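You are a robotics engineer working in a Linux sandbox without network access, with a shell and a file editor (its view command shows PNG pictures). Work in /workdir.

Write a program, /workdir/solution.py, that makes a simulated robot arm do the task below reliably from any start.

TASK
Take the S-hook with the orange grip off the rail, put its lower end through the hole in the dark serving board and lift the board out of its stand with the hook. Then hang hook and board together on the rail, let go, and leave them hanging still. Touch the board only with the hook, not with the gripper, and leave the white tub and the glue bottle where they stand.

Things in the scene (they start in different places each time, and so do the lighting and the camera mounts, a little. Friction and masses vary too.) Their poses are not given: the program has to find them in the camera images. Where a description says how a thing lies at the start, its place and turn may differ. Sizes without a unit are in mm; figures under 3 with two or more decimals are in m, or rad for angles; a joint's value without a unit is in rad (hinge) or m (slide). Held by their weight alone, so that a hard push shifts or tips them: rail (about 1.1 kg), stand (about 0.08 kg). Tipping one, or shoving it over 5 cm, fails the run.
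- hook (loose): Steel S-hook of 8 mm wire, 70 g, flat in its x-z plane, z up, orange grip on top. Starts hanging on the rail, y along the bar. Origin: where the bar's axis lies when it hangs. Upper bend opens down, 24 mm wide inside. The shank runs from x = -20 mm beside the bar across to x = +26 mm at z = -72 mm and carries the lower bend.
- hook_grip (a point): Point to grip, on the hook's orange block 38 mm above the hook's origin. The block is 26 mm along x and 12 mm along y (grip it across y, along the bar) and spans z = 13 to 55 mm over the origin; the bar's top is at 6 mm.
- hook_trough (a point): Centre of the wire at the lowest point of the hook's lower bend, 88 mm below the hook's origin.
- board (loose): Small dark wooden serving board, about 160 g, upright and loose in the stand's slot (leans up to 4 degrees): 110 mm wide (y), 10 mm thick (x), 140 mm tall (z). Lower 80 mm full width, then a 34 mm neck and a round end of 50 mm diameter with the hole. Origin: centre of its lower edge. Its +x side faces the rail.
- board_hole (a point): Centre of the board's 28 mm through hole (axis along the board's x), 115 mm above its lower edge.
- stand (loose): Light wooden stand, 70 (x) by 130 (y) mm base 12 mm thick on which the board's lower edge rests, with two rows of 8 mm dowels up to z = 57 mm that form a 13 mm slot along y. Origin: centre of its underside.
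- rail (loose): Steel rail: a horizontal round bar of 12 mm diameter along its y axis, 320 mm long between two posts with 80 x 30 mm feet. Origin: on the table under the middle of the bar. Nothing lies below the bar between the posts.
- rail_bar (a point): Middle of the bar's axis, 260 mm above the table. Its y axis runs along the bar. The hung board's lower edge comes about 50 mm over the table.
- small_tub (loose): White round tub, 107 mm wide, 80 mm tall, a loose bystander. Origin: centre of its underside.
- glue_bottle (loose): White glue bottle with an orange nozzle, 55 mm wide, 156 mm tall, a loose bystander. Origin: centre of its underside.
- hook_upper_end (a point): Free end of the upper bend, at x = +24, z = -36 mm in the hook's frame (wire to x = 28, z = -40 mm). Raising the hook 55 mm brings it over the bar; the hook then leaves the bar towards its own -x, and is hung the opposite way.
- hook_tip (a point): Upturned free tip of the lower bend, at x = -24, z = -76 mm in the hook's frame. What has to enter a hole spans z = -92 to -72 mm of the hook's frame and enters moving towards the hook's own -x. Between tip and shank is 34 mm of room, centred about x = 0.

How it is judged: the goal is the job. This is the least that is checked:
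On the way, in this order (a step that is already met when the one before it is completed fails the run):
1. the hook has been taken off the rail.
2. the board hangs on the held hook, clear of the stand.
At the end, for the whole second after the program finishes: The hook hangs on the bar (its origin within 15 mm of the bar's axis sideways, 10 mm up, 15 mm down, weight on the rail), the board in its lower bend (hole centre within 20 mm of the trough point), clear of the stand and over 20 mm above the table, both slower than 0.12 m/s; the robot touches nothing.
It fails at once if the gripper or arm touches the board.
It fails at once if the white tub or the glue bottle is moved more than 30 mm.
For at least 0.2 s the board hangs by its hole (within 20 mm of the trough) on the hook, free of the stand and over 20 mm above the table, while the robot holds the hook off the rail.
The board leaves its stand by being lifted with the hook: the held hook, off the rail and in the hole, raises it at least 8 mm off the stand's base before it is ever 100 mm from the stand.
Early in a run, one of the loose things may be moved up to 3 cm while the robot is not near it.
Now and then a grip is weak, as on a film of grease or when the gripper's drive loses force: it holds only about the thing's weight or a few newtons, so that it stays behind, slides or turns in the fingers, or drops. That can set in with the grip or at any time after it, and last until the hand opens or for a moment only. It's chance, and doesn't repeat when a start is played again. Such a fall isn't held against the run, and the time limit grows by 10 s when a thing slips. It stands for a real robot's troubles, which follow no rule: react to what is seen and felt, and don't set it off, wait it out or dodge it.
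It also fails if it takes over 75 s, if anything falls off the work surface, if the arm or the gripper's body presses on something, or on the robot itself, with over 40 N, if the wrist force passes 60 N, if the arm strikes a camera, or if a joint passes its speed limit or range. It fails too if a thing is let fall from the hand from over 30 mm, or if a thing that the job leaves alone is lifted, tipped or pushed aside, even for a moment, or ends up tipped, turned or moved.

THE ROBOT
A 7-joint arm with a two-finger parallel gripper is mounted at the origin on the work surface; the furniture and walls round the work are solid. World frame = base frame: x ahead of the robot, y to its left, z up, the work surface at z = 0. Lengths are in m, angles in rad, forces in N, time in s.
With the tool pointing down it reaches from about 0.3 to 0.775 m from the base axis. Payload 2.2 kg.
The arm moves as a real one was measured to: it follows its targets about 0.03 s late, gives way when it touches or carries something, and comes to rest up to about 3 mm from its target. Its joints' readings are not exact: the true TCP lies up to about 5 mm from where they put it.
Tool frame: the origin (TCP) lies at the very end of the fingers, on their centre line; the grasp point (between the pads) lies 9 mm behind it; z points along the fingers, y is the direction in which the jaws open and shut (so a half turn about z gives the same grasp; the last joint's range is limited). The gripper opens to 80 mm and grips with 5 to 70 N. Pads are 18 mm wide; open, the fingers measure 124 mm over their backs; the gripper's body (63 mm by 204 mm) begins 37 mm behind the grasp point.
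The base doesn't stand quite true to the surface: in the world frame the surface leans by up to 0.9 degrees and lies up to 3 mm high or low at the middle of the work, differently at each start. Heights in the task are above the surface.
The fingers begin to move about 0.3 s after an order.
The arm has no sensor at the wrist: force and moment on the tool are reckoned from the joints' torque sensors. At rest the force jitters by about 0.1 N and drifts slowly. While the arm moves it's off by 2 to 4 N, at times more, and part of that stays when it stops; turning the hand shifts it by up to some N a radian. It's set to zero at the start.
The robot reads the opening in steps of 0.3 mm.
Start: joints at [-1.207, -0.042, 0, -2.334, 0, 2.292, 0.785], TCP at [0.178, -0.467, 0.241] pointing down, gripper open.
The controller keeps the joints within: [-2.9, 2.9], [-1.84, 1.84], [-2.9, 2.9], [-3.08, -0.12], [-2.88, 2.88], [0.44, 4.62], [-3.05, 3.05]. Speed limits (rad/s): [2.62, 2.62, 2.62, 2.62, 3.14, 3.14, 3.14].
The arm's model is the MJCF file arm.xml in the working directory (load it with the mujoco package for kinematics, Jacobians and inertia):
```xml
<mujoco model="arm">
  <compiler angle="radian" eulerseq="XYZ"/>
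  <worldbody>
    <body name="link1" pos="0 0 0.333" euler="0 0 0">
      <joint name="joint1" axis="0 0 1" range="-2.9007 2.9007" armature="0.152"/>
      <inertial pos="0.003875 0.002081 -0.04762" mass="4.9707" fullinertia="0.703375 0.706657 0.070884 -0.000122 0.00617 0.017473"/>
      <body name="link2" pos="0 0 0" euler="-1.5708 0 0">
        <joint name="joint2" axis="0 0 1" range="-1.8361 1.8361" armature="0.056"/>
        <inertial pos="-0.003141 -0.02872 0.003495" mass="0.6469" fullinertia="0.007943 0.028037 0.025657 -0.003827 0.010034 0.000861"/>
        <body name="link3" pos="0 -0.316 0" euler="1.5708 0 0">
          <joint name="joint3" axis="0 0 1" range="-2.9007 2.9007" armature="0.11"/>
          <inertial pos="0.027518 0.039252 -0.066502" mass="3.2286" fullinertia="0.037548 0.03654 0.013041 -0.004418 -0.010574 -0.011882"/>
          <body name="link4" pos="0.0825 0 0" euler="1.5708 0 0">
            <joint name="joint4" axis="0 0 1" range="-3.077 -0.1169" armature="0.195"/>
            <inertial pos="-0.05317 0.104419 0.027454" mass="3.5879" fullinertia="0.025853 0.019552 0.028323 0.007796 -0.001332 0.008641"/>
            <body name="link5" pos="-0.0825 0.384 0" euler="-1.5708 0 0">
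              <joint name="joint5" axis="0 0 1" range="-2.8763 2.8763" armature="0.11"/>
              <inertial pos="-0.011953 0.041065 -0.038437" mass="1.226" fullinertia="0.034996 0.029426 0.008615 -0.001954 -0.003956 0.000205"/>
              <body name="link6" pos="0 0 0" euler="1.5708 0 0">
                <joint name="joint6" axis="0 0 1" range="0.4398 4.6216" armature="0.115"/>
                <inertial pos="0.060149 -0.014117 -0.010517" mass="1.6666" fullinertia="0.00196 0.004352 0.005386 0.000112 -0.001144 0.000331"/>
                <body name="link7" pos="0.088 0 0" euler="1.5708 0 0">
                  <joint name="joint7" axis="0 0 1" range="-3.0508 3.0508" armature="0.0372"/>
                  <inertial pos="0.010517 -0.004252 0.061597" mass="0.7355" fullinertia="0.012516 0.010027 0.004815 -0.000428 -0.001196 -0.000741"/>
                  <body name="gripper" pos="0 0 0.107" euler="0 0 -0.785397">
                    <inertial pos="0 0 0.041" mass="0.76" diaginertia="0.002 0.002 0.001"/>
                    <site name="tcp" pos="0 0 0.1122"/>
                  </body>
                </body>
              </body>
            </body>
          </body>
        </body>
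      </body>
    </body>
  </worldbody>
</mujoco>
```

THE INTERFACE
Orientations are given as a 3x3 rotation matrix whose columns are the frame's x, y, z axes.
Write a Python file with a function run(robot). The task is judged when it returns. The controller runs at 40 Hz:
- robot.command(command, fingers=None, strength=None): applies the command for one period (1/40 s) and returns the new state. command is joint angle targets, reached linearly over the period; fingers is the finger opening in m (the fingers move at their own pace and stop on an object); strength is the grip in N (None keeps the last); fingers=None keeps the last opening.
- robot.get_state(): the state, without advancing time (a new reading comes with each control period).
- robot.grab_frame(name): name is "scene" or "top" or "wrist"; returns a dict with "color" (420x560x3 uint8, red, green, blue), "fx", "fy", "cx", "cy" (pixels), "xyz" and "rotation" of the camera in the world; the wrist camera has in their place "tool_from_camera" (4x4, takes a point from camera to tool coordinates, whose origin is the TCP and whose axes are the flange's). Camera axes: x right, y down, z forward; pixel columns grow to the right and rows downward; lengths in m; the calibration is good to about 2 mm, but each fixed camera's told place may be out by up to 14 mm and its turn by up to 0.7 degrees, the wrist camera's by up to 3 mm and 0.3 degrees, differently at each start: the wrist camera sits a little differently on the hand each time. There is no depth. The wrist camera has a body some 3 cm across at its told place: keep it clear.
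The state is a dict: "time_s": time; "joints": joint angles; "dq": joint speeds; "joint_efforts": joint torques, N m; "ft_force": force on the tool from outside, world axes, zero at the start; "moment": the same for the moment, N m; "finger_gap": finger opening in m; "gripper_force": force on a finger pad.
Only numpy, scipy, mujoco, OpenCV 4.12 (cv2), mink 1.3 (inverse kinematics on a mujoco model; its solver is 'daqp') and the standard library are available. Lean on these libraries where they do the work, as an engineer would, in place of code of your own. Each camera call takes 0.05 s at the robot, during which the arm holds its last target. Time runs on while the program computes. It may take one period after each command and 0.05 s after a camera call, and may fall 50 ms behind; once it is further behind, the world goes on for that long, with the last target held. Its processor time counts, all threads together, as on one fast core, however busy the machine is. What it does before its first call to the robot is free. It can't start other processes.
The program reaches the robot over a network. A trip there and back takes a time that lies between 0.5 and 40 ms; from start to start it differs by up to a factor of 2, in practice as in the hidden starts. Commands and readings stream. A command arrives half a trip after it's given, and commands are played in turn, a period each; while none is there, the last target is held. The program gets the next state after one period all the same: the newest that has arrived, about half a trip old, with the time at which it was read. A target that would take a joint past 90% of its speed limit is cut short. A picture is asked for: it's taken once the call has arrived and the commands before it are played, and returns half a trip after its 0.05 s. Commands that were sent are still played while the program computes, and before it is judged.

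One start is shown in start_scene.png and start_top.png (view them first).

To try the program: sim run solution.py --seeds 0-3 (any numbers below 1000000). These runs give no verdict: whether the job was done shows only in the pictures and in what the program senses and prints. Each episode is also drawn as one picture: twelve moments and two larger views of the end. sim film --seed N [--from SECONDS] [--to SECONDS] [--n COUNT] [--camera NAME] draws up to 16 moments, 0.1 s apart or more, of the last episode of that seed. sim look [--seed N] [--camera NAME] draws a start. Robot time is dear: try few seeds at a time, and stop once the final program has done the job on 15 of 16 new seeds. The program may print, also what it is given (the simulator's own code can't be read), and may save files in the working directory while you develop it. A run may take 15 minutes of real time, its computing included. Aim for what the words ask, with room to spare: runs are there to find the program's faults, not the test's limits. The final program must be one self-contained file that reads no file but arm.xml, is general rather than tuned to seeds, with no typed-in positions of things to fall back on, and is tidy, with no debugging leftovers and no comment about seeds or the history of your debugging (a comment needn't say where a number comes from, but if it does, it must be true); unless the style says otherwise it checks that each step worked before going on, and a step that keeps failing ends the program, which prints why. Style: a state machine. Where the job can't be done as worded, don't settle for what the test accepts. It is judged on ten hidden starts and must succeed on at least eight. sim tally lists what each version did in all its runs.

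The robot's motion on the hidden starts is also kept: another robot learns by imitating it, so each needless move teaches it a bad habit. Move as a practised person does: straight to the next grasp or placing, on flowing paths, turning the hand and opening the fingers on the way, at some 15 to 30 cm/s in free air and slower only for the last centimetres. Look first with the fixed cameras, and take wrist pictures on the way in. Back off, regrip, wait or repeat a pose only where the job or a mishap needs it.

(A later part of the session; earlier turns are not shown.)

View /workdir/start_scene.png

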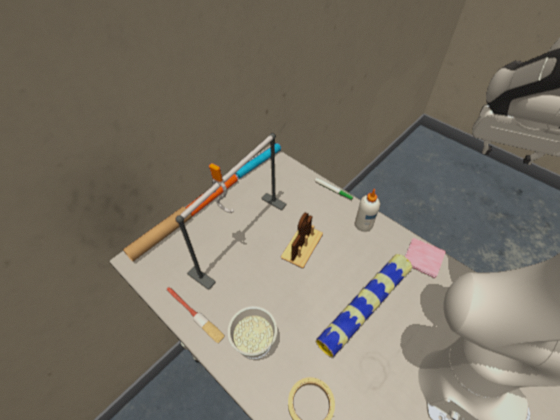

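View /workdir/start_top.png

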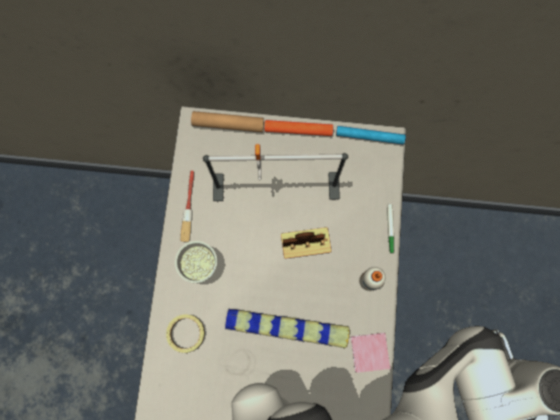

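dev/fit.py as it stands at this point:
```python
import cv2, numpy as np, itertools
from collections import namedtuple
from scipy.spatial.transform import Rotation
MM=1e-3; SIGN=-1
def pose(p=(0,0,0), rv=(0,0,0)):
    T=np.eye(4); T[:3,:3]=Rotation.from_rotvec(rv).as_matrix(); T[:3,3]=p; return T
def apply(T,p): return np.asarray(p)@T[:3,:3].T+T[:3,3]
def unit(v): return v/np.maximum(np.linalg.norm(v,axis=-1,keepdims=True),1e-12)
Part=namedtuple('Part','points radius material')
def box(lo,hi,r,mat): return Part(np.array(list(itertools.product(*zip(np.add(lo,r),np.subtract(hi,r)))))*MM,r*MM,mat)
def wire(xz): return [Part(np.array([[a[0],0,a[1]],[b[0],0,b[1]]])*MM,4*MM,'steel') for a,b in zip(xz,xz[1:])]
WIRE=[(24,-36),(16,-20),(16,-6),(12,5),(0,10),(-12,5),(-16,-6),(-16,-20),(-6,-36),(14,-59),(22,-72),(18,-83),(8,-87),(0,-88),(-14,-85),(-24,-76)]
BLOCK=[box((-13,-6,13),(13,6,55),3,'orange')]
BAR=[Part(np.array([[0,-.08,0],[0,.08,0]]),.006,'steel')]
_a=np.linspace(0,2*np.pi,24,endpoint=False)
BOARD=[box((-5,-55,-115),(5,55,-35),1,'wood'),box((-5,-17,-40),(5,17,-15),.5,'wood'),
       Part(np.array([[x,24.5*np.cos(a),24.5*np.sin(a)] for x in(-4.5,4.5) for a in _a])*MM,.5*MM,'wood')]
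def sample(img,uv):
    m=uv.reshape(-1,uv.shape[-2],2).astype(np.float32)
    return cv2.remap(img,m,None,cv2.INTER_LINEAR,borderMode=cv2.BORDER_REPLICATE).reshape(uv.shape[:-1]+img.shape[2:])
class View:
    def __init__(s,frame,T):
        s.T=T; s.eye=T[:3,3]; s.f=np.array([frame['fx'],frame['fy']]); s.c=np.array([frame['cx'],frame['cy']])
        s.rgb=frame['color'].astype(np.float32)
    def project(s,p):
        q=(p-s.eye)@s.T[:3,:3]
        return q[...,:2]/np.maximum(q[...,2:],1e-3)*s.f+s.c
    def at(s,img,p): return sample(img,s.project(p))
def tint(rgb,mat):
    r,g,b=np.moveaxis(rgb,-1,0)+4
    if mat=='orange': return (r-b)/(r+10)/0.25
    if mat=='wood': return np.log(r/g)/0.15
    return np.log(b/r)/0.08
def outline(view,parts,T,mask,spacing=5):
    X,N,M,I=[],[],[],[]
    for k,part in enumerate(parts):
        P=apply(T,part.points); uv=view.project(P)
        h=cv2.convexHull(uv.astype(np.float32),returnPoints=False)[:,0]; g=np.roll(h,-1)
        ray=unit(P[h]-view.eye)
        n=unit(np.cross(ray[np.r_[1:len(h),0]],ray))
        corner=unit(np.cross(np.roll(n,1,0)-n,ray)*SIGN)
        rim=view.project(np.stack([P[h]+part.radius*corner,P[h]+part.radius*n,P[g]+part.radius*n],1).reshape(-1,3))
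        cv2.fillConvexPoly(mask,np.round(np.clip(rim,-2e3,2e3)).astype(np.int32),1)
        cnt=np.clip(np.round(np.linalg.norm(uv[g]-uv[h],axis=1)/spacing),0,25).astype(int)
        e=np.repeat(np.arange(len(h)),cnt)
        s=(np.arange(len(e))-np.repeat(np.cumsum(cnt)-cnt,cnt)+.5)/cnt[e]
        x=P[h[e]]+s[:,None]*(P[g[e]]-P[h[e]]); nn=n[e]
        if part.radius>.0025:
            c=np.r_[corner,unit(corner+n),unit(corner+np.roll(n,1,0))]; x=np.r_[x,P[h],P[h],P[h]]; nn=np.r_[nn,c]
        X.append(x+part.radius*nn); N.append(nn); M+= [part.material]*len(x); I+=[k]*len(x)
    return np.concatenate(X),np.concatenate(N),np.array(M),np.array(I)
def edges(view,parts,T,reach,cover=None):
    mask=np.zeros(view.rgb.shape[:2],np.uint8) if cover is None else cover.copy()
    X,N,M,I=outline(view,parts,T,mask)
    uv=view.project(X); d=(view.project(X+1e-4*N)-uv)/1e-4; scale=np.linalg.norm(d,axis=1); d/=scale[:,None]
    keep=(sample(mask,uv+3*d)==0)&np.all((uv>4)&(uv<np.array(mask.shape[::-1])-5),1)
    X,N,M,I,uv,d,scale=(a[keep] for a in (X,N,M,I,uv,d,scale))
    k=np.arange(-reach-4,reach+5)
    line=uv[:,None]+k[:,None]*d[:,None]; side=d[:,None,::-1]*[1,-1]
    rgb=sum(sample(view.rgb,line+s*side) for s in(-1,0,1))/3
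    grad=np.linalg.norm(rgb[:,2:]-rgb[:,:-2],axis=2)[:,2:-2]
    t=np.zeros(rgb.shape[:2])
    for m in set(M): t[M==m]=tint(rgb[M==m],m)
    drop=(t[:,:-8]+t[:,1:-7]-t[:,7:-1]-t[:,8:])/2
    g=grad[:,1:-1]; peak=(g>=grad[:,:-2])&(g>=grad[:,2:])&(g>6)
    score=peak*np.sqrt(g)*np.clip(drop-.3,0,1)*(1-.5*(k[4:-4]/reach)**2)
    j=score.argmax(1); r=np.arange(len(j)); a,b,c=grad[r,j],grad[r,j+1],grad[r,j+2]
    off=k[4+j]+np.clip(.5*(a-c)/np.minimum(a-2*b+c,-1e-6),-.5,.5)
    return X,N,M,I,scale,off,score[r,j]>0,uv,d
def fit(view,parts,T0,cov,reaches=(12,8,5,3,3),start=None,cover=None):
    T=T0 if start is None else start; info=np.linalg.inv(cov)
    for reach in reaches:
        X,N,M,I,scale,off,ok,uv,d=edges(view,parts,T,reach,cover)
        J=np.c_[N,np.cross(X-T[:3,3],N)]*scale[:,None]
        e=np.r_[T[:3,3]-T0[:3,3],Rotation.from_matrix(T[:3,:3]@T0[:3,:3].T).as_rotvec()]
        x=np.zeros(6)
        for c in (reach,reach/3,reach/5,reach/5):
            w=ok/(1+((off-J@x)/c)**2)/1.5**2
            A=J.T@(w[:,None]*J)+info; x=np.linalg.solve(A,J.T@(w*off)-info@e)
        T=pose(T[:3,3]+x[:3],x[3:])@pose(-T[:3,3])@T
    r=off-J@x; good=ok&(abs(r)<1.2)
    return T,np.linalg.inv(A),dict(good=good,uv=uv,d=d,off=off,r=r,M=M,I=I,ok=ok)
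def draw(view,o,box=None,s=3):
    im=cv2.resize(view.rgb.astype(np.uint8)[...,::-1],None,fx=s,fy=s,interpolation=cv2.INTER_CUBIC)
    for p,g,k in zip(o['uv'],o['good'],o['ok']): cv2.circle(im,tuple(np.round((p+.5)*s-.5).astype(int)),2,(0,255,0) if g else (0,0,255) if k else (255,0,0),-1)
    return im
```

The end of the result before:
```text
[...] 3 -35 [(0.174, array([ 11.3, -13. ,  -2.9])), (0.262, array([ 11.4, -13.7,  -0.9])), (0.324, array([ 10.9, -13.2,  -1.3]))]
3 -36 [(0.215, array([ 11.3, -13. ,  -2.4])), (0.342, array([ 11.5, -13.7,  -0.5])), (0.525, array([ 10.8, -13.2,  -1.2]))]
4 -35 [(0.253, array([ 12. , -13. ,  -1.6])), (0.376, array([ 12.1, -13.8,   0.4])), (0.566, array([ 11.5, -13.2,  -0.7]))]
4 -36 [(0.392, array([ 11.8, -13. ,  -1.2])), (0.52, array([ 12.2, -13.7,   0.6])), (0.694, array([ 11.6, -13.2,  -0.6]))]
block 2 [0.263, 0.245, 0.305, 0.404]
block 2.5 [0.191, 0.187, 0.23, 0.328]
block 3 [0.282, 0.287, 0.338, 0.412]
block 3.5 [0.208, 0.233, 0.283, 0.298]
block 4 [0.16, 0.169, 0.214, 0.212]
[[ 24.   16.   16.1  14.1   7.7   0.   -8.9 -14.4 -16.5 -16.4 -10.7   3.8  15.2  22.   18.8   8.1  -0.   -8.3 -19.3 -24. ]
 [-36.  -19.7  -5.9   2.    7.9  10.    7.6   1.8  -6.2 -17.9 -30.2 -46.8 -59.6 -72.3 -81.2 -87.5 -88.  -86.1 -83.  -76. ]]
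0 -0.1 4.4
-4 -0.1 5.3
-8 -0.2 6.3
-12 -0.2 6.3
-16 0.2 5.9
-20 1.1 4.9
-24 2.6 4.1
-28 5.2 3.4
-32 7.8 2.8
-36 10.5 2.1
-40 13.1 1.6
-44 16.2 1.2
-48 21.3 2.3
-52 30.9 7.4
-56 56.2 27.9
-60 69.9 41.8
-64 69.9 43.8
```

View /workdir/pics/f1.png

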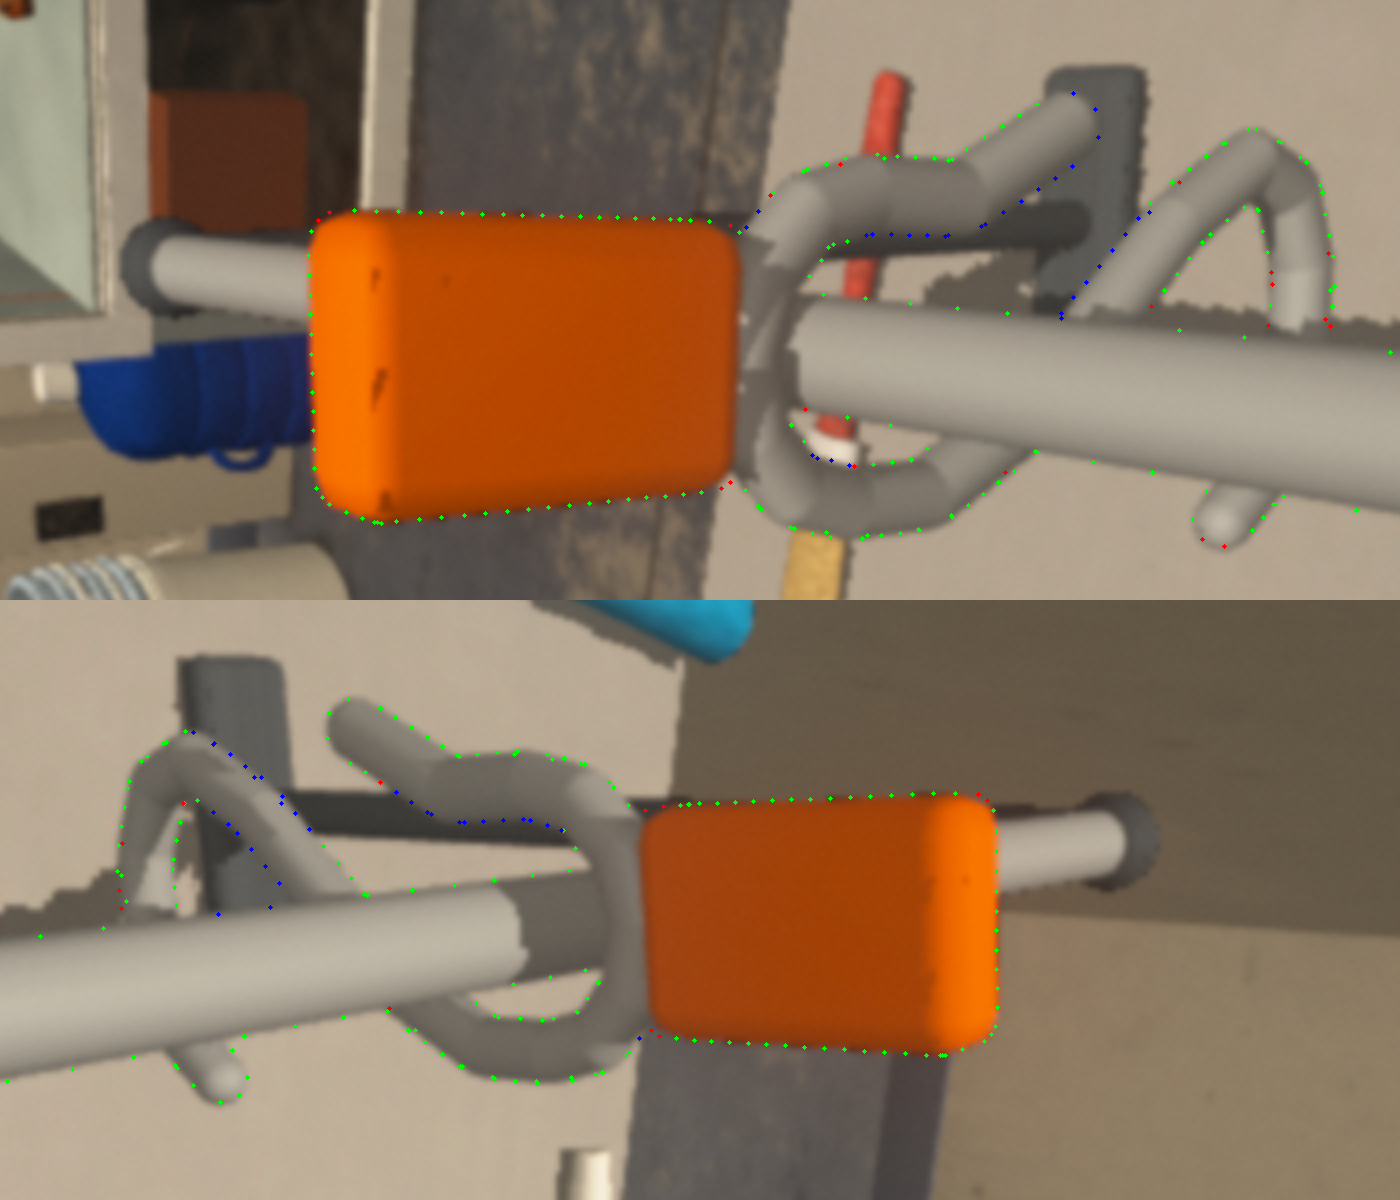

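```bash
cd /workdir; cat > dev/t5.py <<'E'
import numpy as np
W=np.array([(-16,-19),(-10,-31),(4,-47),(15,-59.5),(22,-72),(18.5,-81.5),(8,-87),(0,-88),(-8,-86.5),(-18.5,-83),(-24,-76)],float)-[0,-88]
D=np.concatenate([np.linspace(a,b,20) for a,b in zip(W,W[1:])])
def clear(x,z,p):
    c,s=np.cos(np.radians(p)),np.sin(np.radians(p)); P=np.c_[D[:,0]*c+D[:,1]*s+x,-D[:,0]*s+D[:,1]*c+z]
    out=[]
    for cz,hz in((19.5,5.5),(-64,50)):
        q=np.abs(P-[0,cz])-[5,hz]; out.append((np.linalg.norm(np.maximum(q,0),axis=1)+np.minimum(q.max(1),0)).min()-4)
    return min(out)
for p in (0,-5,-10,-15):
    print(p,[(x,*max(((z,round(float(clear(x,z,p)),1)) for z in range(-14,9)),key=lambda a:a[1])) for x in (36,30,25,20,15,10,5,2,0)])
E
python dev/t5.py
```

```text
0 [(36, -11, 10.8), (30, -10, 7.1), (25, -9, 6.0), (20, -8, 5.3), (15, -6, 4.9), (10, -4, 6.8), (5, -1, 8.2), (2, 0, 7.3), (0, 2, 6.9)]
-5 [(36, -9, 10.5), (30, -8, 7.2), (25, -7, 6.3), (20, -6, 6.1), (15, -5, 6.0), (10, -2, 7.5), (5, 0, 8.0), (2, 2, 7.1), (0, 2, 5.9)]
-10 [(36, -7, 10.4), (30, -6, 7.4), (25, -5, 6.7), (20, -4, 6.4), (15, -3, 7.0), (10, -1, 8.6), (5, 2, 7.5), (2, 2, 6.1), (0, 2, 4.6)]
-15 [(36, -5, 10.3), (30, -4, 7.6), (25, -3, 7.1), (20, -3, 6.8), (15, -2, 7.5), (10, 1, 8.9), (5, 2, 6.9), (2, 3, 4.9), (0, 3, 3.5)]
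```

```bash
cd /workdir; cat > solution.py <<'E'
"""Take the S-hook off the rail, lift the serving board with it and hang both on the rail.

The fixed cameras give rough places. The wrist camera then measures the hook, the bar and
the board by fitting their outlines to its picture. A state machine (Job) does the work.
"""
import itertools
from collections import deque, namedtuple

import cv2
import mink
import mujoco
import numpy as np
from scipy.spatial.transform import Rotation

MM = 1e-3
DEG = np.pi / 180
PERIOD = 1 / 40


# ---------------------------------------------------------------- poses

def pose(position=(0, 0, 0), rotvec=(0, 0, 0)):
    T = np.eye(4)
    T[:3, :3] = Rotation.from_rotvec(rotvec).as_matrix()
    T[:3, 3] = position
    return T


def offset(x=0, y=0, z=0, pitch=0):
    """A pose from millimetres and a turn about y in degrees."""
    return pose(np.array([x, y, z]) * MM, (0, pitch * DEG, 0))


inv = np.linalg.inv


def apply(T, points):
    return np.asarray(points) @ T[:3, :3].T + T[:3, 3]


def rotvec_of(R):
    return Rotation.from_matrix(R[:3, :3]).as_rotvec()


def upright(T):
    """The pose with the same place and heading as T, and its z axis vertical."""
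    return pose(T[:3, 3], (0, 0, np.arctan2(-T[0, 1], T[1, 1])))


def unit(v):
    return v / np.maximum(np.linalg.norm(v, axis=-1, keepdims=True), 1e-12)


def spread(mm, degrees):
    """Covariance of a pose from the standard deviations of its shift and its turn."""
    return np.diag(np.r_[np.broadcast_to(mm, 3) * MM, np.broadcast_to(degrees, 3) * DEG] ** 2)


# ---------------------------------------------------------------- shapes

# A part is the convex hull of its points, grown by its radius.
Part = namedtuple("Part", "points radius material")


def part(points, radius, material):
    return Part(np.array(points, float) * MM, radius * MM, material)


def box(low, high, radius, material):
    corners = itertools.product(*zip(np.add(low, radius), np.subtract(high, radius)))
    return part(list(corners), radius, material)


def placed(parts, T):
    return [p._replace(points=apply(T, p.points)) for p in parts]


WIRE_XZ = [(24, -36), (16, -20), (16, -6), (14, 2), (8, 8), (-8, 8), (-14, 2), (-16, -6),
           (-16, -19), (-10, -31), (15, -59.5), (22, -72), (18.5, -81.5), (8, -87), (0, -88),
           (-18.5, -83), (-24, -76)]
WIRE = [part([(a[0], 0, a[1]), (b[0], 0, b[1])], 4, "steel") for a, b in zip(WIRE_XZ, WIRE_XZ[1:])]
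BLOCK = [box((-13, -6, 13), (13, 6, 55), 4, "orange")]
HOOK = BLOCK + WIRE
BAR = [part([(0, -75, 0), (0, 75, 0)], 6, "steel")]
# The board's frame has its origin at the centre of the hole.
BOARD = [box((-5, -55, -115), (5, 55, -35), 2.5, "wood"),
         box((-5, -17, -40), (5, 17, -15), 0.5, "wood"),
         part([(x, 24.5 * np.cos(a), 24.5 * np.sin(a))
               for x in (-4.5, 4.5) for a in np.arange(24) * 15 * DEG], 0.5, "wood")]

BAR_HEIGHT = 260 * MM
POST_SPACING = 320 * MM
STAND_SIZE = (130 * MM, 70 * MM)
STAND_HEIGHT = 12 * MM
HOLE_HEIGHT = STAND_HEIGHT + 115 * MM
BLOCK_WIDTH = 12 * MM
TROUGH = offset(z=-88)
GRASP = pose((0, 0, 29 * MM), (np.pi, 0, 0))    # the tool in the hook's frame


def fingers(gap):
    """The two fingers in the tool's frame."""
    return [part([(x * wide, side * (gap / MM / 2 + y * thick), z)
                  for x in (-1, 1) for y in (0, 1)
                  for wide, thick, z in ((10, 16, 1), (11, 20, -18), (13, 28, -46))], 0.5, "finger")
            for side in (-1, 1)]


# ---------------------------------------------------------------- pictures

def sample(image, uv):
    rows = uv.reshape(-1, uv.shape[-2], 2).astype(np.float32)
    values = cv2.remap(image, rows, None, cv2.INTER_LINEAR, borderMode=cv2.BORDER_REPLICATE)
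    return values.reshape(uv.shape[:-1] + image.shape[2:])


class View:
    """A picture and the pose of the camera that took it."""

    def __init__(self, frame, T):
        self.rgb = frame["color"].astype(np.float32)
        self.eye, self.axes = T[:3, 3], T[:3, :3]
        self.focal = np.array([frame["fx"], frame["fy"]])
        self.centre = np.array([frame["cx"], frame["cy"]])

    def project(self, points):
        p = (points - self.eye) @ self.axes
        return p[..., :2] / np.maximum(p[..., 2:], 0.01) * self.focal + self.centre

    def at(self, image, points):
        return sample(image, self.project(points))

    def inside(self, uv):
        return np.all((uv > 4) & (uv < np.array(self.rgb.shape[1::-1]) - 5), axis=-1)


def tint(rgb, material):
    """A colour measure, little changed by shade, that is higher by about 1 or more on the
    material than on what lies around it."""
    r, g, b = np.moveaxis(rgb, -1, 0) + 4
    if material == "orange":
        return (r - b) / (r + 10) / 0.25
    if material == "wood":
        return np.log(r / g) / 0.15
    return np.log(b / r) / 0.08


def is_orange(rgb):
    r, g, b = np.moveaxis(rgb, -1, 0)
    hue = (g - b) / np.maximum(r - b, 1)
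    return ((hue > 0.28) & (hue < 0.58) & (r - b > 0.52 * (r + 10))).astype(np.float32)


# ---------------------------------------------------------------- rough places (fixed cameras)

CELL = 3 * MM
# Points of the work surface within the arm's reach.
SURFACE = np.stack(np.meshgrid(np.arange(0.25, 0.85, CELL), np.arange(-0.4, 0.4, CELL), [0.0],
                               indexing="ij"), axis=-1)[:, :, 0]


def find_rail(view):
    """Pose of the bar's middle: between two thin dark uprights a bar's length apart."""
    brightness = np.log(view.rgb + 4).mean(axis=2)
    thin_dark = cv2.morphologyEx(brightness, cv2.MORPH_BLACKHAT, np.ones((13, 13), np.uint8))
    thin_dark = np.sqrt(np.minimum(thin_dark, 1))
    score = np.mean([view.at(thin_dark, SURFACE + (0, 0, z))
                     for z in np.linspace(0.01, BAR_HEIGHT, 14)], axis=0)
    peaks = (score == cv2.dilate(score, np.ones((7, 7), np.uint8))) & (score > 0.5)
    posts, scores = SURFACE[peaks], score[peaks]
    span = posts[None] - posts[:, None]
    fits = (span[..., 1] > abs(span[..., 0])) & (abs(np.linalg.norm(span, axis=2) - POST_SPACING) < 0.025)
    if not fits.any():
        return None
    a, b = np.unravel_index(np.argmax(fits * np.minimum.outer(scores, scores)), fits.shape)
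    return pose((posts[a] + posts[b]) / 2 + (0, 0, BAR_HEIGHT),
                (0, 0, np.arctan2(-span[a, b, 0], span[a, b, 1])))


def find_hook(views):
    """Pose of the hanging hook: where the cameras see orange just above the bar."""
    seen = [(view, rail) for view in views if (rail := find_rail(view)) is not None]
    if not seen:
        return None
    along = np.arange(-0.14, 0.14, 2 * MM)
    above_bar = np.outer(along, (0, 1, 0)) + (0, 0, 38 * MM)
    orange = sum(view.at(cv2.GaussianBlur(is_orange(view.rgb), (0, 0), 2), apply(rail, above_bar))
                 for view, rail in seen)
    if orange.max() < 0.3:
        return None
    return upright(np.mean([rail for _, rail in seen], axis=0)) @ pose((0, along[orange.argmax()], 0))


def find_board(top):
    """Pose of the standing board: on a wood-coloured patch of the stand's size, dark in part."""
    colour = np.log(top.at(top.rgb, SURFACE + (0, 0, STAND_HEIGHT)) + 4)
    warmth, brightness = colour[..., 0] - colour[..., 2], colour.mean(axis=2)
    table = np.median(warmth[brightness > np.percentile(brightness, 60)])
    mask = cv2.morphologyEx((warmth > table + 0.2).astype(np.uint8), cv2.MORPH_CLOSE, np.ones((3, 3), np.uint8))
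    best, best_misfit = None, 0.04
    for contour in cv2.findContours(mask, cv2.RETR_EXTERNAL, cv2.CHAIN_APPROX_NONE)[0]:
        (column, row), (length, width), angle = cv2.minAreaRect(contour)
        if length < width:
            length, width, angle = width, length, angle + 90
        misfit = np.linalg.norm(np.array([length, width]) * CELL - STAND_SIZE)
        if misfit < best_misfit:
            patch = brightness[cv2.drawContours(np.zeros_like(mask), [contour], 0, 1, -1) > 0]
            if np.percentile(patch, 75) - np.percentile(patch, 8) > 0.4:
                best_misfit = misfit
                best = pose(SURFACE[0, 0] + (row * CELL, column * CELL, HOLE_HEIGHT),
                            (0, 0, ((90 - angle) % 180 - 90) * DEG))
    return best


# ---------------------------------------------------------------- outline fitting (wrist camera)

Fit = namedtuple("Fit", "pose cov matched")    # matched: per material, share of the outline found


def trace(view, parts, mask):
    """Points on each part's outline, their outward normals and materials. Paints the parts in mask."""
    points, normals, materials = [], [], []
    for p in parts:
        hull = p.points[cv2.convexHull(view.project(p.points).astype(np.float32), returnPoints=False)[:, 0]]
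        after, before = np.r_[1:len(hull), 0], np.arange(len(hull)) - 1
        ray = unit(hull - view.eye)
        side = unit(np.cross(ray[after], ray))
        corner = unit(np.cross(side - side[before], ray))
        rim = np.stack([hull + p.radius * corner, hull + p.radius * side, hull[after] + p.radius * side], axis=1)
        uv = view.project(rim)
        cv2.fillConvexPoly(mask, np.round(uv.reshape(-1, 2)).astype(np.int32), 1)
        count = np.minimum(np.round(np.linalg.norm(uv[:, 2] - uv[:, 1], axis=1) / 5), 25).astype(int)
        edge = np.repeat(np.arange(len(hull)), count)
        share = (np.arange(len(edge)) - (np.cumsum(count) - count)[edge] + 0.5) / count[edge]
        at, normal = hull[edge] + share[:, None] * (hull[after] - hull)[edge], side[edge]
        if p.radius > 3 * MM:
            at = np.r_[at, hull, hull, hull]
            normal = np.r_[normal, corner, unit(corner + side), unit(corner + side[before])]
        points.append(at + p.radius * normal)
        normals.append(normal)
        materials += [p.material] * len(at)
    return np.concatenate(points), np.concatenate(normals), np.array(materials)


def cover(view, parts):
    """Mask of what the parts hide."""
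    mask = np.zeros(view.rgb.shape[:2], np.uint8)
    trace(view, parts, mask)
    return mask


def outline(view, parts, T, hidden):
    """The visible outline of the parts together, at pose T."""
    mask = hidden.copy()
    points, normals, materials = trace(view, placed(parts, T), mask)
    uv = view.project(points)
    outward = unit(view.project(points + MM * normals) - uv)
    keep = view.inside(uv) & (sample(mask, uv + 3 * outward) == 0)
    return points[keep], normals[keep], materials[keep]


def find_edges(view, uv, outward, materials, reach):
    """How far outward from each pixel the material's edge lies, and whether one was found."""
    steps = np.arange(-reach - 4, reach + 5)
    line = uv[:, None] + steps[:, None] * outward[:, None]
    across = outward[:, None, ::-1] * (1, -1)
    rgb = sum(sample(view.rgb, line + k * across) for k in (-1, 0, 1)) / 3
    tints = np.zeros(rgb.shape[:2])
    for material in set(materials):
        tints[materials == material] = tint(rgb[materials == material], material)
    drop = (tints[:, :-8] + tints[:, 1:-7] - tints[:, 7:-1] - tints[:, 8:]) / 2
    slope = np.linalg.norm(rgb[:, 4:-2] - rgb[:, 2:-4], axis=2)
    left, mid, right = slope[:, :-2], slope[:, 1:-1], slope[:, 2:]
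    peak = (mid >= left) & (mid >= right) & (mid > 6)
    score = peak * np.sqrt(mid) * np.clip(drop - 0.3, 0, 1) * (1 - 0.5 * (steps[4:-4] / reach) ** 2)
    best = np.arange(len(uv)), score.argmax(axis=1)
    fraction = 0.5 * (left - right)[best] / np.minimum((left - 2 * mid + right)[best], -1e-6)
    return steps[4 + best[1]] + np.clip(fraction, -0.5, 0.5), score[best] > 0


def fit(view, parts, prior, cov, hidden, start=None, reaches=(12, 7, 4, 3)):
    """The pose at which the parts' outline lies on the picture's edges, given a Gaussian prior."""
    T = prior if start is None else start
    information = inv(cov)
    for reach in reaches:
        points, normals, materials = outline(view, parts, T, hidden)
        if len(points) < 5:
            return Fit(prior, cov, {p.material: 0.0 for p in parts})
        uv = view.project(points)
        outward = (view.project(points + MM * normals) - uv) / MM
        gap, found = find_edges(view, uv, unit(outward), materials, reach)
        J = np.c_[normals, np.cross(points - T[:3, 3], normals)] * np.linalg.norm(outward, axis=1)[:, None]
        from_prior = np.r_[T[:3, 3] - prior[:3, 3], rotvec_of(T @ inv(prior))]
        step = np.zeros(6)
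        for tolerance in reach * np.array([1, 0.4, 0.2, 0.2]):
            weight = 0.5 * found / (1 + ((gap - J @ step) / tolerance) ** 2)
            A = J.T @ (weight[:, None] * J) + information
            step = np.linalg.solve(A, J.T @ (weight * gap) - information @ from_prior)
        T = pose(T[:3, 3] + step[:3], step[3:]) @ pose(-T[:3, 3]) @ T
    good = found & (abs(gap - J @ step) < 1.3)
    return Fit(T, inv(A), {m: good[materials == m].sum() / max((materials == m).sum(), 10)
                           for m in {p.material for p in parts}})


def search(view, parts, T, radius, hidden):
    """T shifted horizontally to where the parts, all of one material, stand out best."""
    points, normals, _ = outline(view, parts, T, hidden)
    if len(points) < 5:
        return T
    every = slice(None, None, len(points) // 40 + 1)
    steps = np.arange(-radius, radius + MM, 3 * MM)
    shifts = np.array([(x, y, 0) for x in steps for y in steps if np.hypot(x, y) <= radius])
    points, normals = points[every] + shifts[:, None], normals[every]
    inner, outer = (view.at(view.rgb, points + k * MM * normals) for k in (-3, 3))
    material = parts[0].material
    score = np.clip(tint(inner, material) - tint(outer, material), -1, 1)
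    score *= is_orange(inner) if material == "orange" else inner[..., 1] < outer[..., 1] + 10
    return pose(shifts[score.sum(axis=1).argmax()]) @ T


# ---------------------------------------------------------------- motion

FAST, CARRY, NEAR, FINE = 0.30, 0.18, 0.10, 0.05    # speeds, m/s
TURN_RADIUS = 0.25    # a turn counts as the path of a point this far from its axis


def trajectory(start, legs, acceleration):
    """Poses, one a period, from rest at start along legs of (end pose, speed), corners rounded."""
    nodes = np.array([np.r_[T[:3, 3], TURN_RADIUS * rotvec_of(T @ inv(start))]
                      for T in [start] + [end for end, _ in legs]])
    speeds = [speed for _, speed in legs]
    sides = np.diff(nodes, axis=0)
    lengths = np.linalg.norm(sides, axis=1)
    cuts = np.r_[0, np.minimum(lengths[:-1], lengths[1:]) / 2, 0]
    u = np.linspace(0, 1, 40, endpoint=False)[:, None]
    path, limit = [], []
    for k, direction in enumerate(unit(sides)):
        leave, enter = nodes[k] + cuts[k] * direction, nodes[k + 1] - cuts[k + 1] * direction
        path.append(leave + u * (enter - leave))
        limit.append(np.full(len(u), speeds[k]))
        if k + 1 < len(sides):
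            onward = nodes[k + 1] + cuts[k + 1] * unit(sides[k + 1])
            path.append((1 - u) ** 2 * enter + 2 * u * (1 - u) * nodes[k + 1] + u ** 2 * onward)
            limit.append(np.linspace(speeds[k], speeds[k + 1], len(u)))
    path, limit = np.vstack(path + [nodes[-1]]), np.concatenate(limit + [[speeds[-1]]])
    travelled = np.r_[0, np.cumsum(np.linalg.norm(np.diff(path, axis=0), axis=1))]
    s = np.linspace(0, max(travelled[-1], 1e-6), int(travelled[-1] / MM) + 5)
    path = np.transpose([np.interp(s, travelled, column) for column in path.T])
    bend = np.linalg.norm(np.gradient(np.gradient(path, s, axis=0), s, axis=0), axis=1)
    squared = np.minimum(np.interp(s, travelled, limit) ** 2, 1.5 * acceleration / (bend + 1e-6))
    squared[[0, -1]] = 0
    gain = 2 * acceleration * s
    squared = np.minimum(gain + np.minimum.accumulate(squared - gain),
                         np.minimum.accumulate((squared + gain)[::-1])[::-1] - gain)
    speed = np.sqrt(np.maximum(squared, 1e-10))
    times = np.r_[0, np.cumsum(2 * np.diff(s) / (speed[1:] + speed[:-1]))]
    window = np.hanning(11)[1:-1]
    ticks = np.arange(2 - len(window), times[-1] / PERIOD + len(window)) * PERIOD
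    progress = np.convolve(np.interp(ticks, times, s), window / window.sum(), "valid")
    samples = np.transpose([np.interp(progress, s, column) for column in path.T])
    return [pose(x[:3], x[3:] / TURN_RADIUS) @ pose(-start[:3, 3]) @ start for x in samples]


class Arm:
    """Moves the tool along poses, and trims out the small lag that friction and load leave."""

    def __init__(self, robot):
        self.robot = robot
        model = mujoco.MjModel.from_xml_path("arm.xml")
        self.state = robot.get_state()
        self.planned = mink.Configuration(model, self.state["joints"])
        self.measured = mink.Configuration(model)
        self.tool_task = mink.FrameTask("tcp", "site", position_cost=1.0, orientation_cost=0.5)
        self.elbow_task = mink.PostureTask(model, cost=[0, 0, 0.01, 0, 0, 0, 0])
        self.elbow_task.set_target(self.planned.q)
        self.limits = [mink.ConfigurationLimit(model, min_distance_from_limits=0.05)]
        self.recent = deque([self.planned.q] * 3, maxlen=3)
        self.trim = np.zeros(model.nq)
        self.target = self.tool()
        self.opening = self.state["finger_gap"]

    def tool(self):
        self.measured.update(self.state["joints"])
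        return self.measured.get_transform_frame_to_world("tcp", "site").as_matrix()

    def step(self, target):
        slow = np.linalg.norm(target[:3, 3] - self.target[:3, 3]) < NEAR * PERIOD
        self.target = target
        self.tool_task.set_target(mink.SE3.from_matrix(target))
        for _ in range(2):
            change = mink.solve_ik(self.planned, [self.tool_task, self.elbow_task], 1.0, "daqp",
                                   damping=1e-5, limits=self.limits)
            self.planned.integrate_inplace(change, 1.0)
        self.recent.append(self.planned.q)
        self.state = self.robot.command(self.planned.q + self.trim, self.opening, GRIP_FORCE)
        if slow:
            lag = self.recent[0] - self.state["joints"]
            self.trim = np.clip(self.trim + 2.5 * PERIOD * lag, -0.008, 0.008)

    def wrist_view(self):
        """A wrist picture and the tool's pose when it was taken."""
        frame = self.robot.grab_frame("wrist")
        self.state = self.robot.get_state()
        tool = self.tool()
        return View(frame, tool @ frame["tool_from_camera"]), tool

    def fixed_view(self, name):
        frame = self.robot.grab_frame(name)
        T = pose(frame["xyz"])
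        T[:3, :3] = frame["rotation"]
        return View(frame, T)


# ---------------------------------------------------------------- the job

GRIP_FORCE = 45
OPEN = 46 * MM
# Where the bar lies in the hook's frame (x, z in mm) on its way out of the upper bend: midway
# between the free end and the slanting shank, which leave it about 1 mm on either side.
CHANNEL = [(0, -17), (3, -25), (15.5, -43.5), (22, -49), (32, -53.5), (44, -56)]
# The trough's way through the hole, in the board's frame (x, z in mm, the hook's pitch in degrees).
THREADING = [(42, -7, -10), (20, -4, -10), (10, -1, -9), (4, 1, -5), (0, 5, 0)]
TAKES_WEIGHT = 10    # mm of the trough over the hole's centre when the wire meets the hole's top


class Failure(Exception):
    pass


class Job:
    def __init__(self, robot):
        self.arm = Arm(robot)

    def say(self, *a):
        print(f"{self.arm.state['time_s']:.2f}", *a)

    def run(self):
        state = self.survey
        while state:
            self.say(state.__name__)
            state = state()

    def move(self, legs, acceleration=0.6, then_fingers=None):
        poses = trajectory(self.arm.target, legs, acceleration)
        for k, T in enumerate(poses):
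            if then_fingers is not None and len(poses) - k <= 10:
                self.arm.opening = then_fingers
            self.arm.step(T)

    def carry(self, legs, **options):
        self.move([(T @ inv(self.grip), speed) for T, speed in legs], **options)

    def wait(self, seconds):
        for _ in range(round(seconds / PERIOD)):
            self.arm.step(self.arm.target)

    def look(self):
        self.view, self.tool = self.arm.wrist_view()
        self.hidden = cover(self.view, placed(fingers(self.arm.state["finger_gap"]), self.tool))

    def see_grip(self):
        prior = self.tool @ self.grip
        R = np.kron(np.eye(2), prior[:3, :3])
        f = fit(self.view, HOOK, prior, R @ spread((3, 2, 5), (0.3, 5, 0.5)) @ R.T, self.hidden)
        d = inv(prior) @ f.pose
        self.say("grip", (d[:3, 3] / MM).round(1), (rotvec_of(d) / DEG).round(1), f.matched, self.arm.state["finger_gap"], self.arm.state["gripper_force"])
        return f

    def see_board(self, hidden):
        start = search(self.view, BOARD, self.board, 54 * MM, hidden)
        prior = pose((0, 0, HOLE_HEIGHT - start[2, 3])) @ upright(start)
        f = fit(self.view, BOARD, prior, spread((20, 20, 4), (2, 2, 6)), hidden, start, (16, 10, 6, 3, 3))
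        d = inv(self.board) @ f.pose
        self.say("board", (d[:3, 3] / MM).round(1), (rotvec_of(d) / DEG).round(1), f.matched)
        if f.matched["wood"] > 0.5:
            self.board = f.pose

    def survey(self):
        top, scene = self.arm.fixed_view("top"), self.arm.fixed_view("scene")
        self.hook, self.board = find_hook([top, scene]), find_board(top)
        return self.approach

    def approach(self):
        self.arm.opening = OPEN
        over = self.hook @ offset(-25, -30, 65) @ GRASP
        a, b = self.arm.target, over
        via = pose((a[:3, 3] + b[:3, 3]) / 2 + (0.03, -0.02, 0.05), rotvec_of(b @ inv(a)) / 2) @ pose(-a[:3, 3]) @ a
        self.move([(via, FAST), (over, FAST)])
        self.wait(0.1)
        self.look()
        start = search(self.view, BLOCK, self.hook, 54 * MM, self.hidden)
        cov = spread((20, 20, 4), (3, 4, 4))
        start = fit(self.view, BLOCK, start, cov, self.hidden, reaches=(12, 6)).pose
        f = fit(self.view, HOOK + BAR, self.hook, cov, self.hidden, start)
        d = inv(self.hook) @ f.pose
        self.say("hook", (d[:3, 3] / MM).round(1), (rotvec_of(d) / DEG).round(1), f.matched)
        self.hook = f.pose
        self.bar = upright(f.pose)
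        self.see_board(self.hidden | cover(self.view, placed(HOOK + BAR, self.hook)))
        return self.grasp

    def grasp(self):
        self.move([(self.hook @ offset(z=45) @ GRASP, CARRY), (self.hook @ GRASP, NEAR)], then_fingers=0.0)
        for _ in range(60):
            self.wait(PERIOD)
            if self.arm.state["gripper_force"] > 0.7 * GRIP_FORCE:
                break
        self.wait(0.1)
        self.look()
        self.grip = inv(self.tool) @ self.hook
        f = self.see_grip()
        self.hook = f.pose
        self.bar = upright(f.pose)
        self.grip = inv(self.tool) @ f.pose
        return self.unhook

    def unhook(self):
        legs = [(self.bar @ offset(-x, 0, -z), FINE if x < 25 else NEAR) for x, z in CHANNEL]
        over = upright(self.board) @ offset(42, 0, 45, -10) @ inv(TROUGH)
        legs += [(self.bar @ offset(-56, 0, 56), CARRY), (over, CARRY)]
        self.carry(legs)
        self.wait(0.1)
        self.look()
        self.see_grip()
        self.see_board(self.hidden | cover(self.view, placed(HOOK, self.tool @ self.grip) + placed(BAR, self.bar)))
        return self.thread

    def thread(self):
        hole = upright(self.board)
        way = [hole @ offset(x, 0, z, pitch) @ inv(TROUGH) for x, z, pitch in THREADING]
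        self.carry([(way[0], CARRY)])
        self.wait(0.1)
        self.look()
        self.see_grip()
        self.see_board(self.hidden | cover(self.view, placed(HOOK, self.tool @ self.grip) + placed(BAR, self.bar)))
        self.carry([(T, FINE) for T in way[1:]] + [(hole @ offset(z=TAKES_WEIGHT + 9) @ inv(TROUGH), FINE)])
        self.look()
        self.see_grip()
        self.see_board(self.hidden | cover(self.view, placed(HOOK, self.tool @ self.grip) + placed(BAR, self.bar)))
        return self.lift

    def lift(self):
        hole = upright(self.board)
        up = [(hole @ offset(z=z) @ inv(TROUGH), v) for z, v in ((50, NEAR), (90, CARRY))]
        x, z = CHANNEL[-1]
        self.carry(up + [(self.bar @ offset(-x - 4, 0, -z), CARRY)], acceleration=0.35)
        self.wait(0.1)
        self.look()
        self.see_grip()
        f = fit(self.view, BAR, self.bar, spread((3, 1, 1), (0.3, 1, 0.5)), self.hidden | cover(self.view, placed(HOOK, self.tool @ self.grip)))
        d = inv(self.bar) @ f.pose
        self.say("bar", (d[:3, 3] / MM).round(1), (rotvec_of(d) / DEG).round(1), f.matched)
        return self.hang

    def hang(self):
        legs = [(self.bar @ offset(-x, 0, -z), FINE) for x, z in CHANNEL[-2::-1]] + [(self.bar, FINE)]
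        self.carry(legs, acceleration=0.35)
        self.arm.opening = OPEN
        self.look()
        self.see_grip()
        for _ in range(60):
            self.wait(PERIOD)
            if self.arm.state["finger_gap"] > 0.03:
                break
        self.move([(pose((0, 0, 0.065)) @ self.arm.target, CARRY)])
        self.look()
        self.wait(0.15)
        self.look()


def run(robot):
    Job(robot).run()
E
cat > dev/rec.py <<'E'
import sys, pickle, os, time, importlib.util
def run(robot):
    spec=importlib.util.spec_from_file_location('solution','/workdir/solution.py'); S=importlib.util.module_from_spec(spec); spec.loader.exec_module(S)
    log=[]
    class R:
        def command(s,q,fingers=None,strength=None):
            st=robot.command(q,fingers,strength); log.append(('cmd',q.copy(),fingers,st)); return st
        def get_state(s):
            st=robot.get_state(); log.append(('state',st)); return st
        def grab_frame(s,n):
            f=robot.grab_frame(n); log.append(('frame',n,f)); return f
    try: S.run(R())
    finally:
        name=f'/workdir/data/run_{int(time.time())%100000}_{os.getpid()}.pkl'
        pickle.dump(log,open(name,'wb')); print(name)
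E
cat > dev/frames.py <<'E'
import sys,pickle,cv2,numpy as np
log=pickle.load(open(sys.argv[1],'rb'))
ims=[e[2]['color'][...,::-1] for e in log if e[0]=='frame' and e[1]=='wrist']
while len(ims)%3: ims.append(ims[0]*0)
cv2.imwrite('/workdir/pics/fr.png',np.vstack([np.hstack(ims[i:i+3]) for i in range(0,len(ims),3)]))
E
python - <<'E'
import sys; sys.path.insert(0,'/workdir')
import solution as S, pickle, glob, numpy as np,time
for f in sorted(glob.glob('/workdir/data/start_*')):
    d=pickle.load(open(f,'rb')); vs=[]
    for n in('top','scene'):
        T=S.pose(d[n]['xyz']); T[:3,:3]=d[n]['rotation']; vs.append(S.View(d[n],T))
    t=time.time();h=S.find_hook(vs); b=S.find_board(vs[0]); print(h[:3,3].round(3),b[:3,3].round(3),(S.inv(h)@b)[:3,3].round(3),np.degrees(S.rotvec_of(S.inv(h)@b)[2]).round(),round(time.time()-t,3))
E
sim run dev/rec.py --seeds 1; python dev/frames.py $(ls -t data/run_* | head -1)
```

View /workdir/pics/fr.png

```text
[0.578 0.09  0.26 ] [0.422 0.11  0.127] [-0.155 -0.023 -0.133] -8.0 0.202
[ 0.62  -0.092  0.26 ] [0.467 0.011 0.127] [-0.172  0.069 -0.133] -19.0 0.159
[0.639 0.031 0.26 ] [0.54  0.016 0.127] [-0.094 -0.036 -0.133] -6.0 0.124
[0.643 0.046 0.26 ] [0.48  0.009 0.127] [-0.167 -0.002 -0.133] 4.0 0.096
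[0.656 0.109 0.26 ] [0.551 0.062 0.127] [-0.093 -0.068 -0.133] 16.0 0.1
[ 0.665 -0.07   0.26 ] [0.504 0.014 0.127] [-0.159  0.089 -0.133] -2.0 0.1
[ 0.638 -0.045  0.26 ] [0.396 0.123 0.127] [-0.274  0.109 -0.133] 45.0 0.093
[0.592 0.043 0.26 ] [0.498 0.059 0.127] [-0.096  0.004 -0.133] -4.0 0.093
[ 0.567 -0.007  0.26 ] [ 0.421 -0.101  0.127] [-0.139 -0.103 -0.133] 32.0 0.146
[0.554 0.123 0.26 ] [0.431 0.054 0.127] [-0.11  -0.088 -0.133] -13.0 0.154
[0.663 0.026 0.26 ] [0.488 0.076 0.127] [-0.166  0.077 -0.133] -29.0 0.111
[0.62  0.084 0.26 ] [ 0.469 -0.061  0.127] [-0.169 -0.124 -0.133] -48.0 0.101
seed 1: ran (18.5 s, 0.25 s of it while the program computed)
  peaks (forces smoothed over 0.04 s; joint_speed as a share of its limit): {'wrist_N': 3.59, 'joint_speed': 0.37}
  printed:
    0.00 survey
    0.00 approach
    3.70 hook [ 16.4 -17.3  -1.1] [0.2 3.3 0.8] {'orange': np.float64(1.0), 'steel': np.float64(0.6704545454545454)}
    3.70 board [ 11.8 -13.   -2.2] [0.1 0.7 0.3] {'wood': np.float64(0.9295774647887324)}
    3.70 grasp
    5.51 grip [-0.1  1.   2.3] [-0.4  0.2  0.1] {'orange': np.float64(1.0), 'steel': np.float64(0.7627118644067796)} 0.011699999999999999 44.673346281051636
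    5.51 unhook
    8.31 grip [-0.   0.  -0.5] [-0.  -0.5 -0.2] {'orange': np.float64(1.0), 'steel': np.float64(0.8666666666666667)} 0.011699999999999999 44.673065543174744
    8.31 board [-0.1 -1.   2. ] [-0.2 -0.2 -0.1] {'wood': np.float64(0.6666666666666666)}
    8.31 thread
    9.26 grip [-0.2  0.2 -0.8] [-0.1 -0.6 -0.2] {'orange': np.float64(1.0), 'steel': np.float64(0.819672131147541)} 0.011699999999999999 44.673619866371155
    9.26 board [-3.2  0.   0.5] [-1.1 -2.  -1.9] {'wood': np.float64(0.5614035087719298)}
    11.29 grip [-0.4  0.2 -1. ] [-0.1 -0.5 -0.1] {'orange': np.float64(0.9), 'steel': np.float64(0.78125)} 0.011699999999999999 44.67318534851074
    11.29 board [1.  0.5 3.5] [1.1 1.9 1.9] {'wood': np.float64(0.8591549295774648)}
    11.29 lift
    13.44 grip [-0.3  0.1 -1. ] [-0.1 -0.3 -0.1] {'orange': np.float64(0.9090909090909091), 'steel': np.float64(0.78125)} 0.011699999999999999 44.67312812805176
    13.44 bar [ 0.2 -0.   0.1] [-0.  -0.  -0.1] {'steel': np.float64(0.7678571428571429)}
    13.44 hang
    15.52 grip [-0.4  0.2 -0.9] [-0.1 -0.4 -0.1] {'orange': np.float64(0.9), 'steel': np.float64(0.7666666666666667)} 0.011699999999999999 44.6733695268631
    /workdir/data/run_16004_1387.pkl
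seed 1 drawn, picture: /workdir/pics/film_14_1.png
1 run
```

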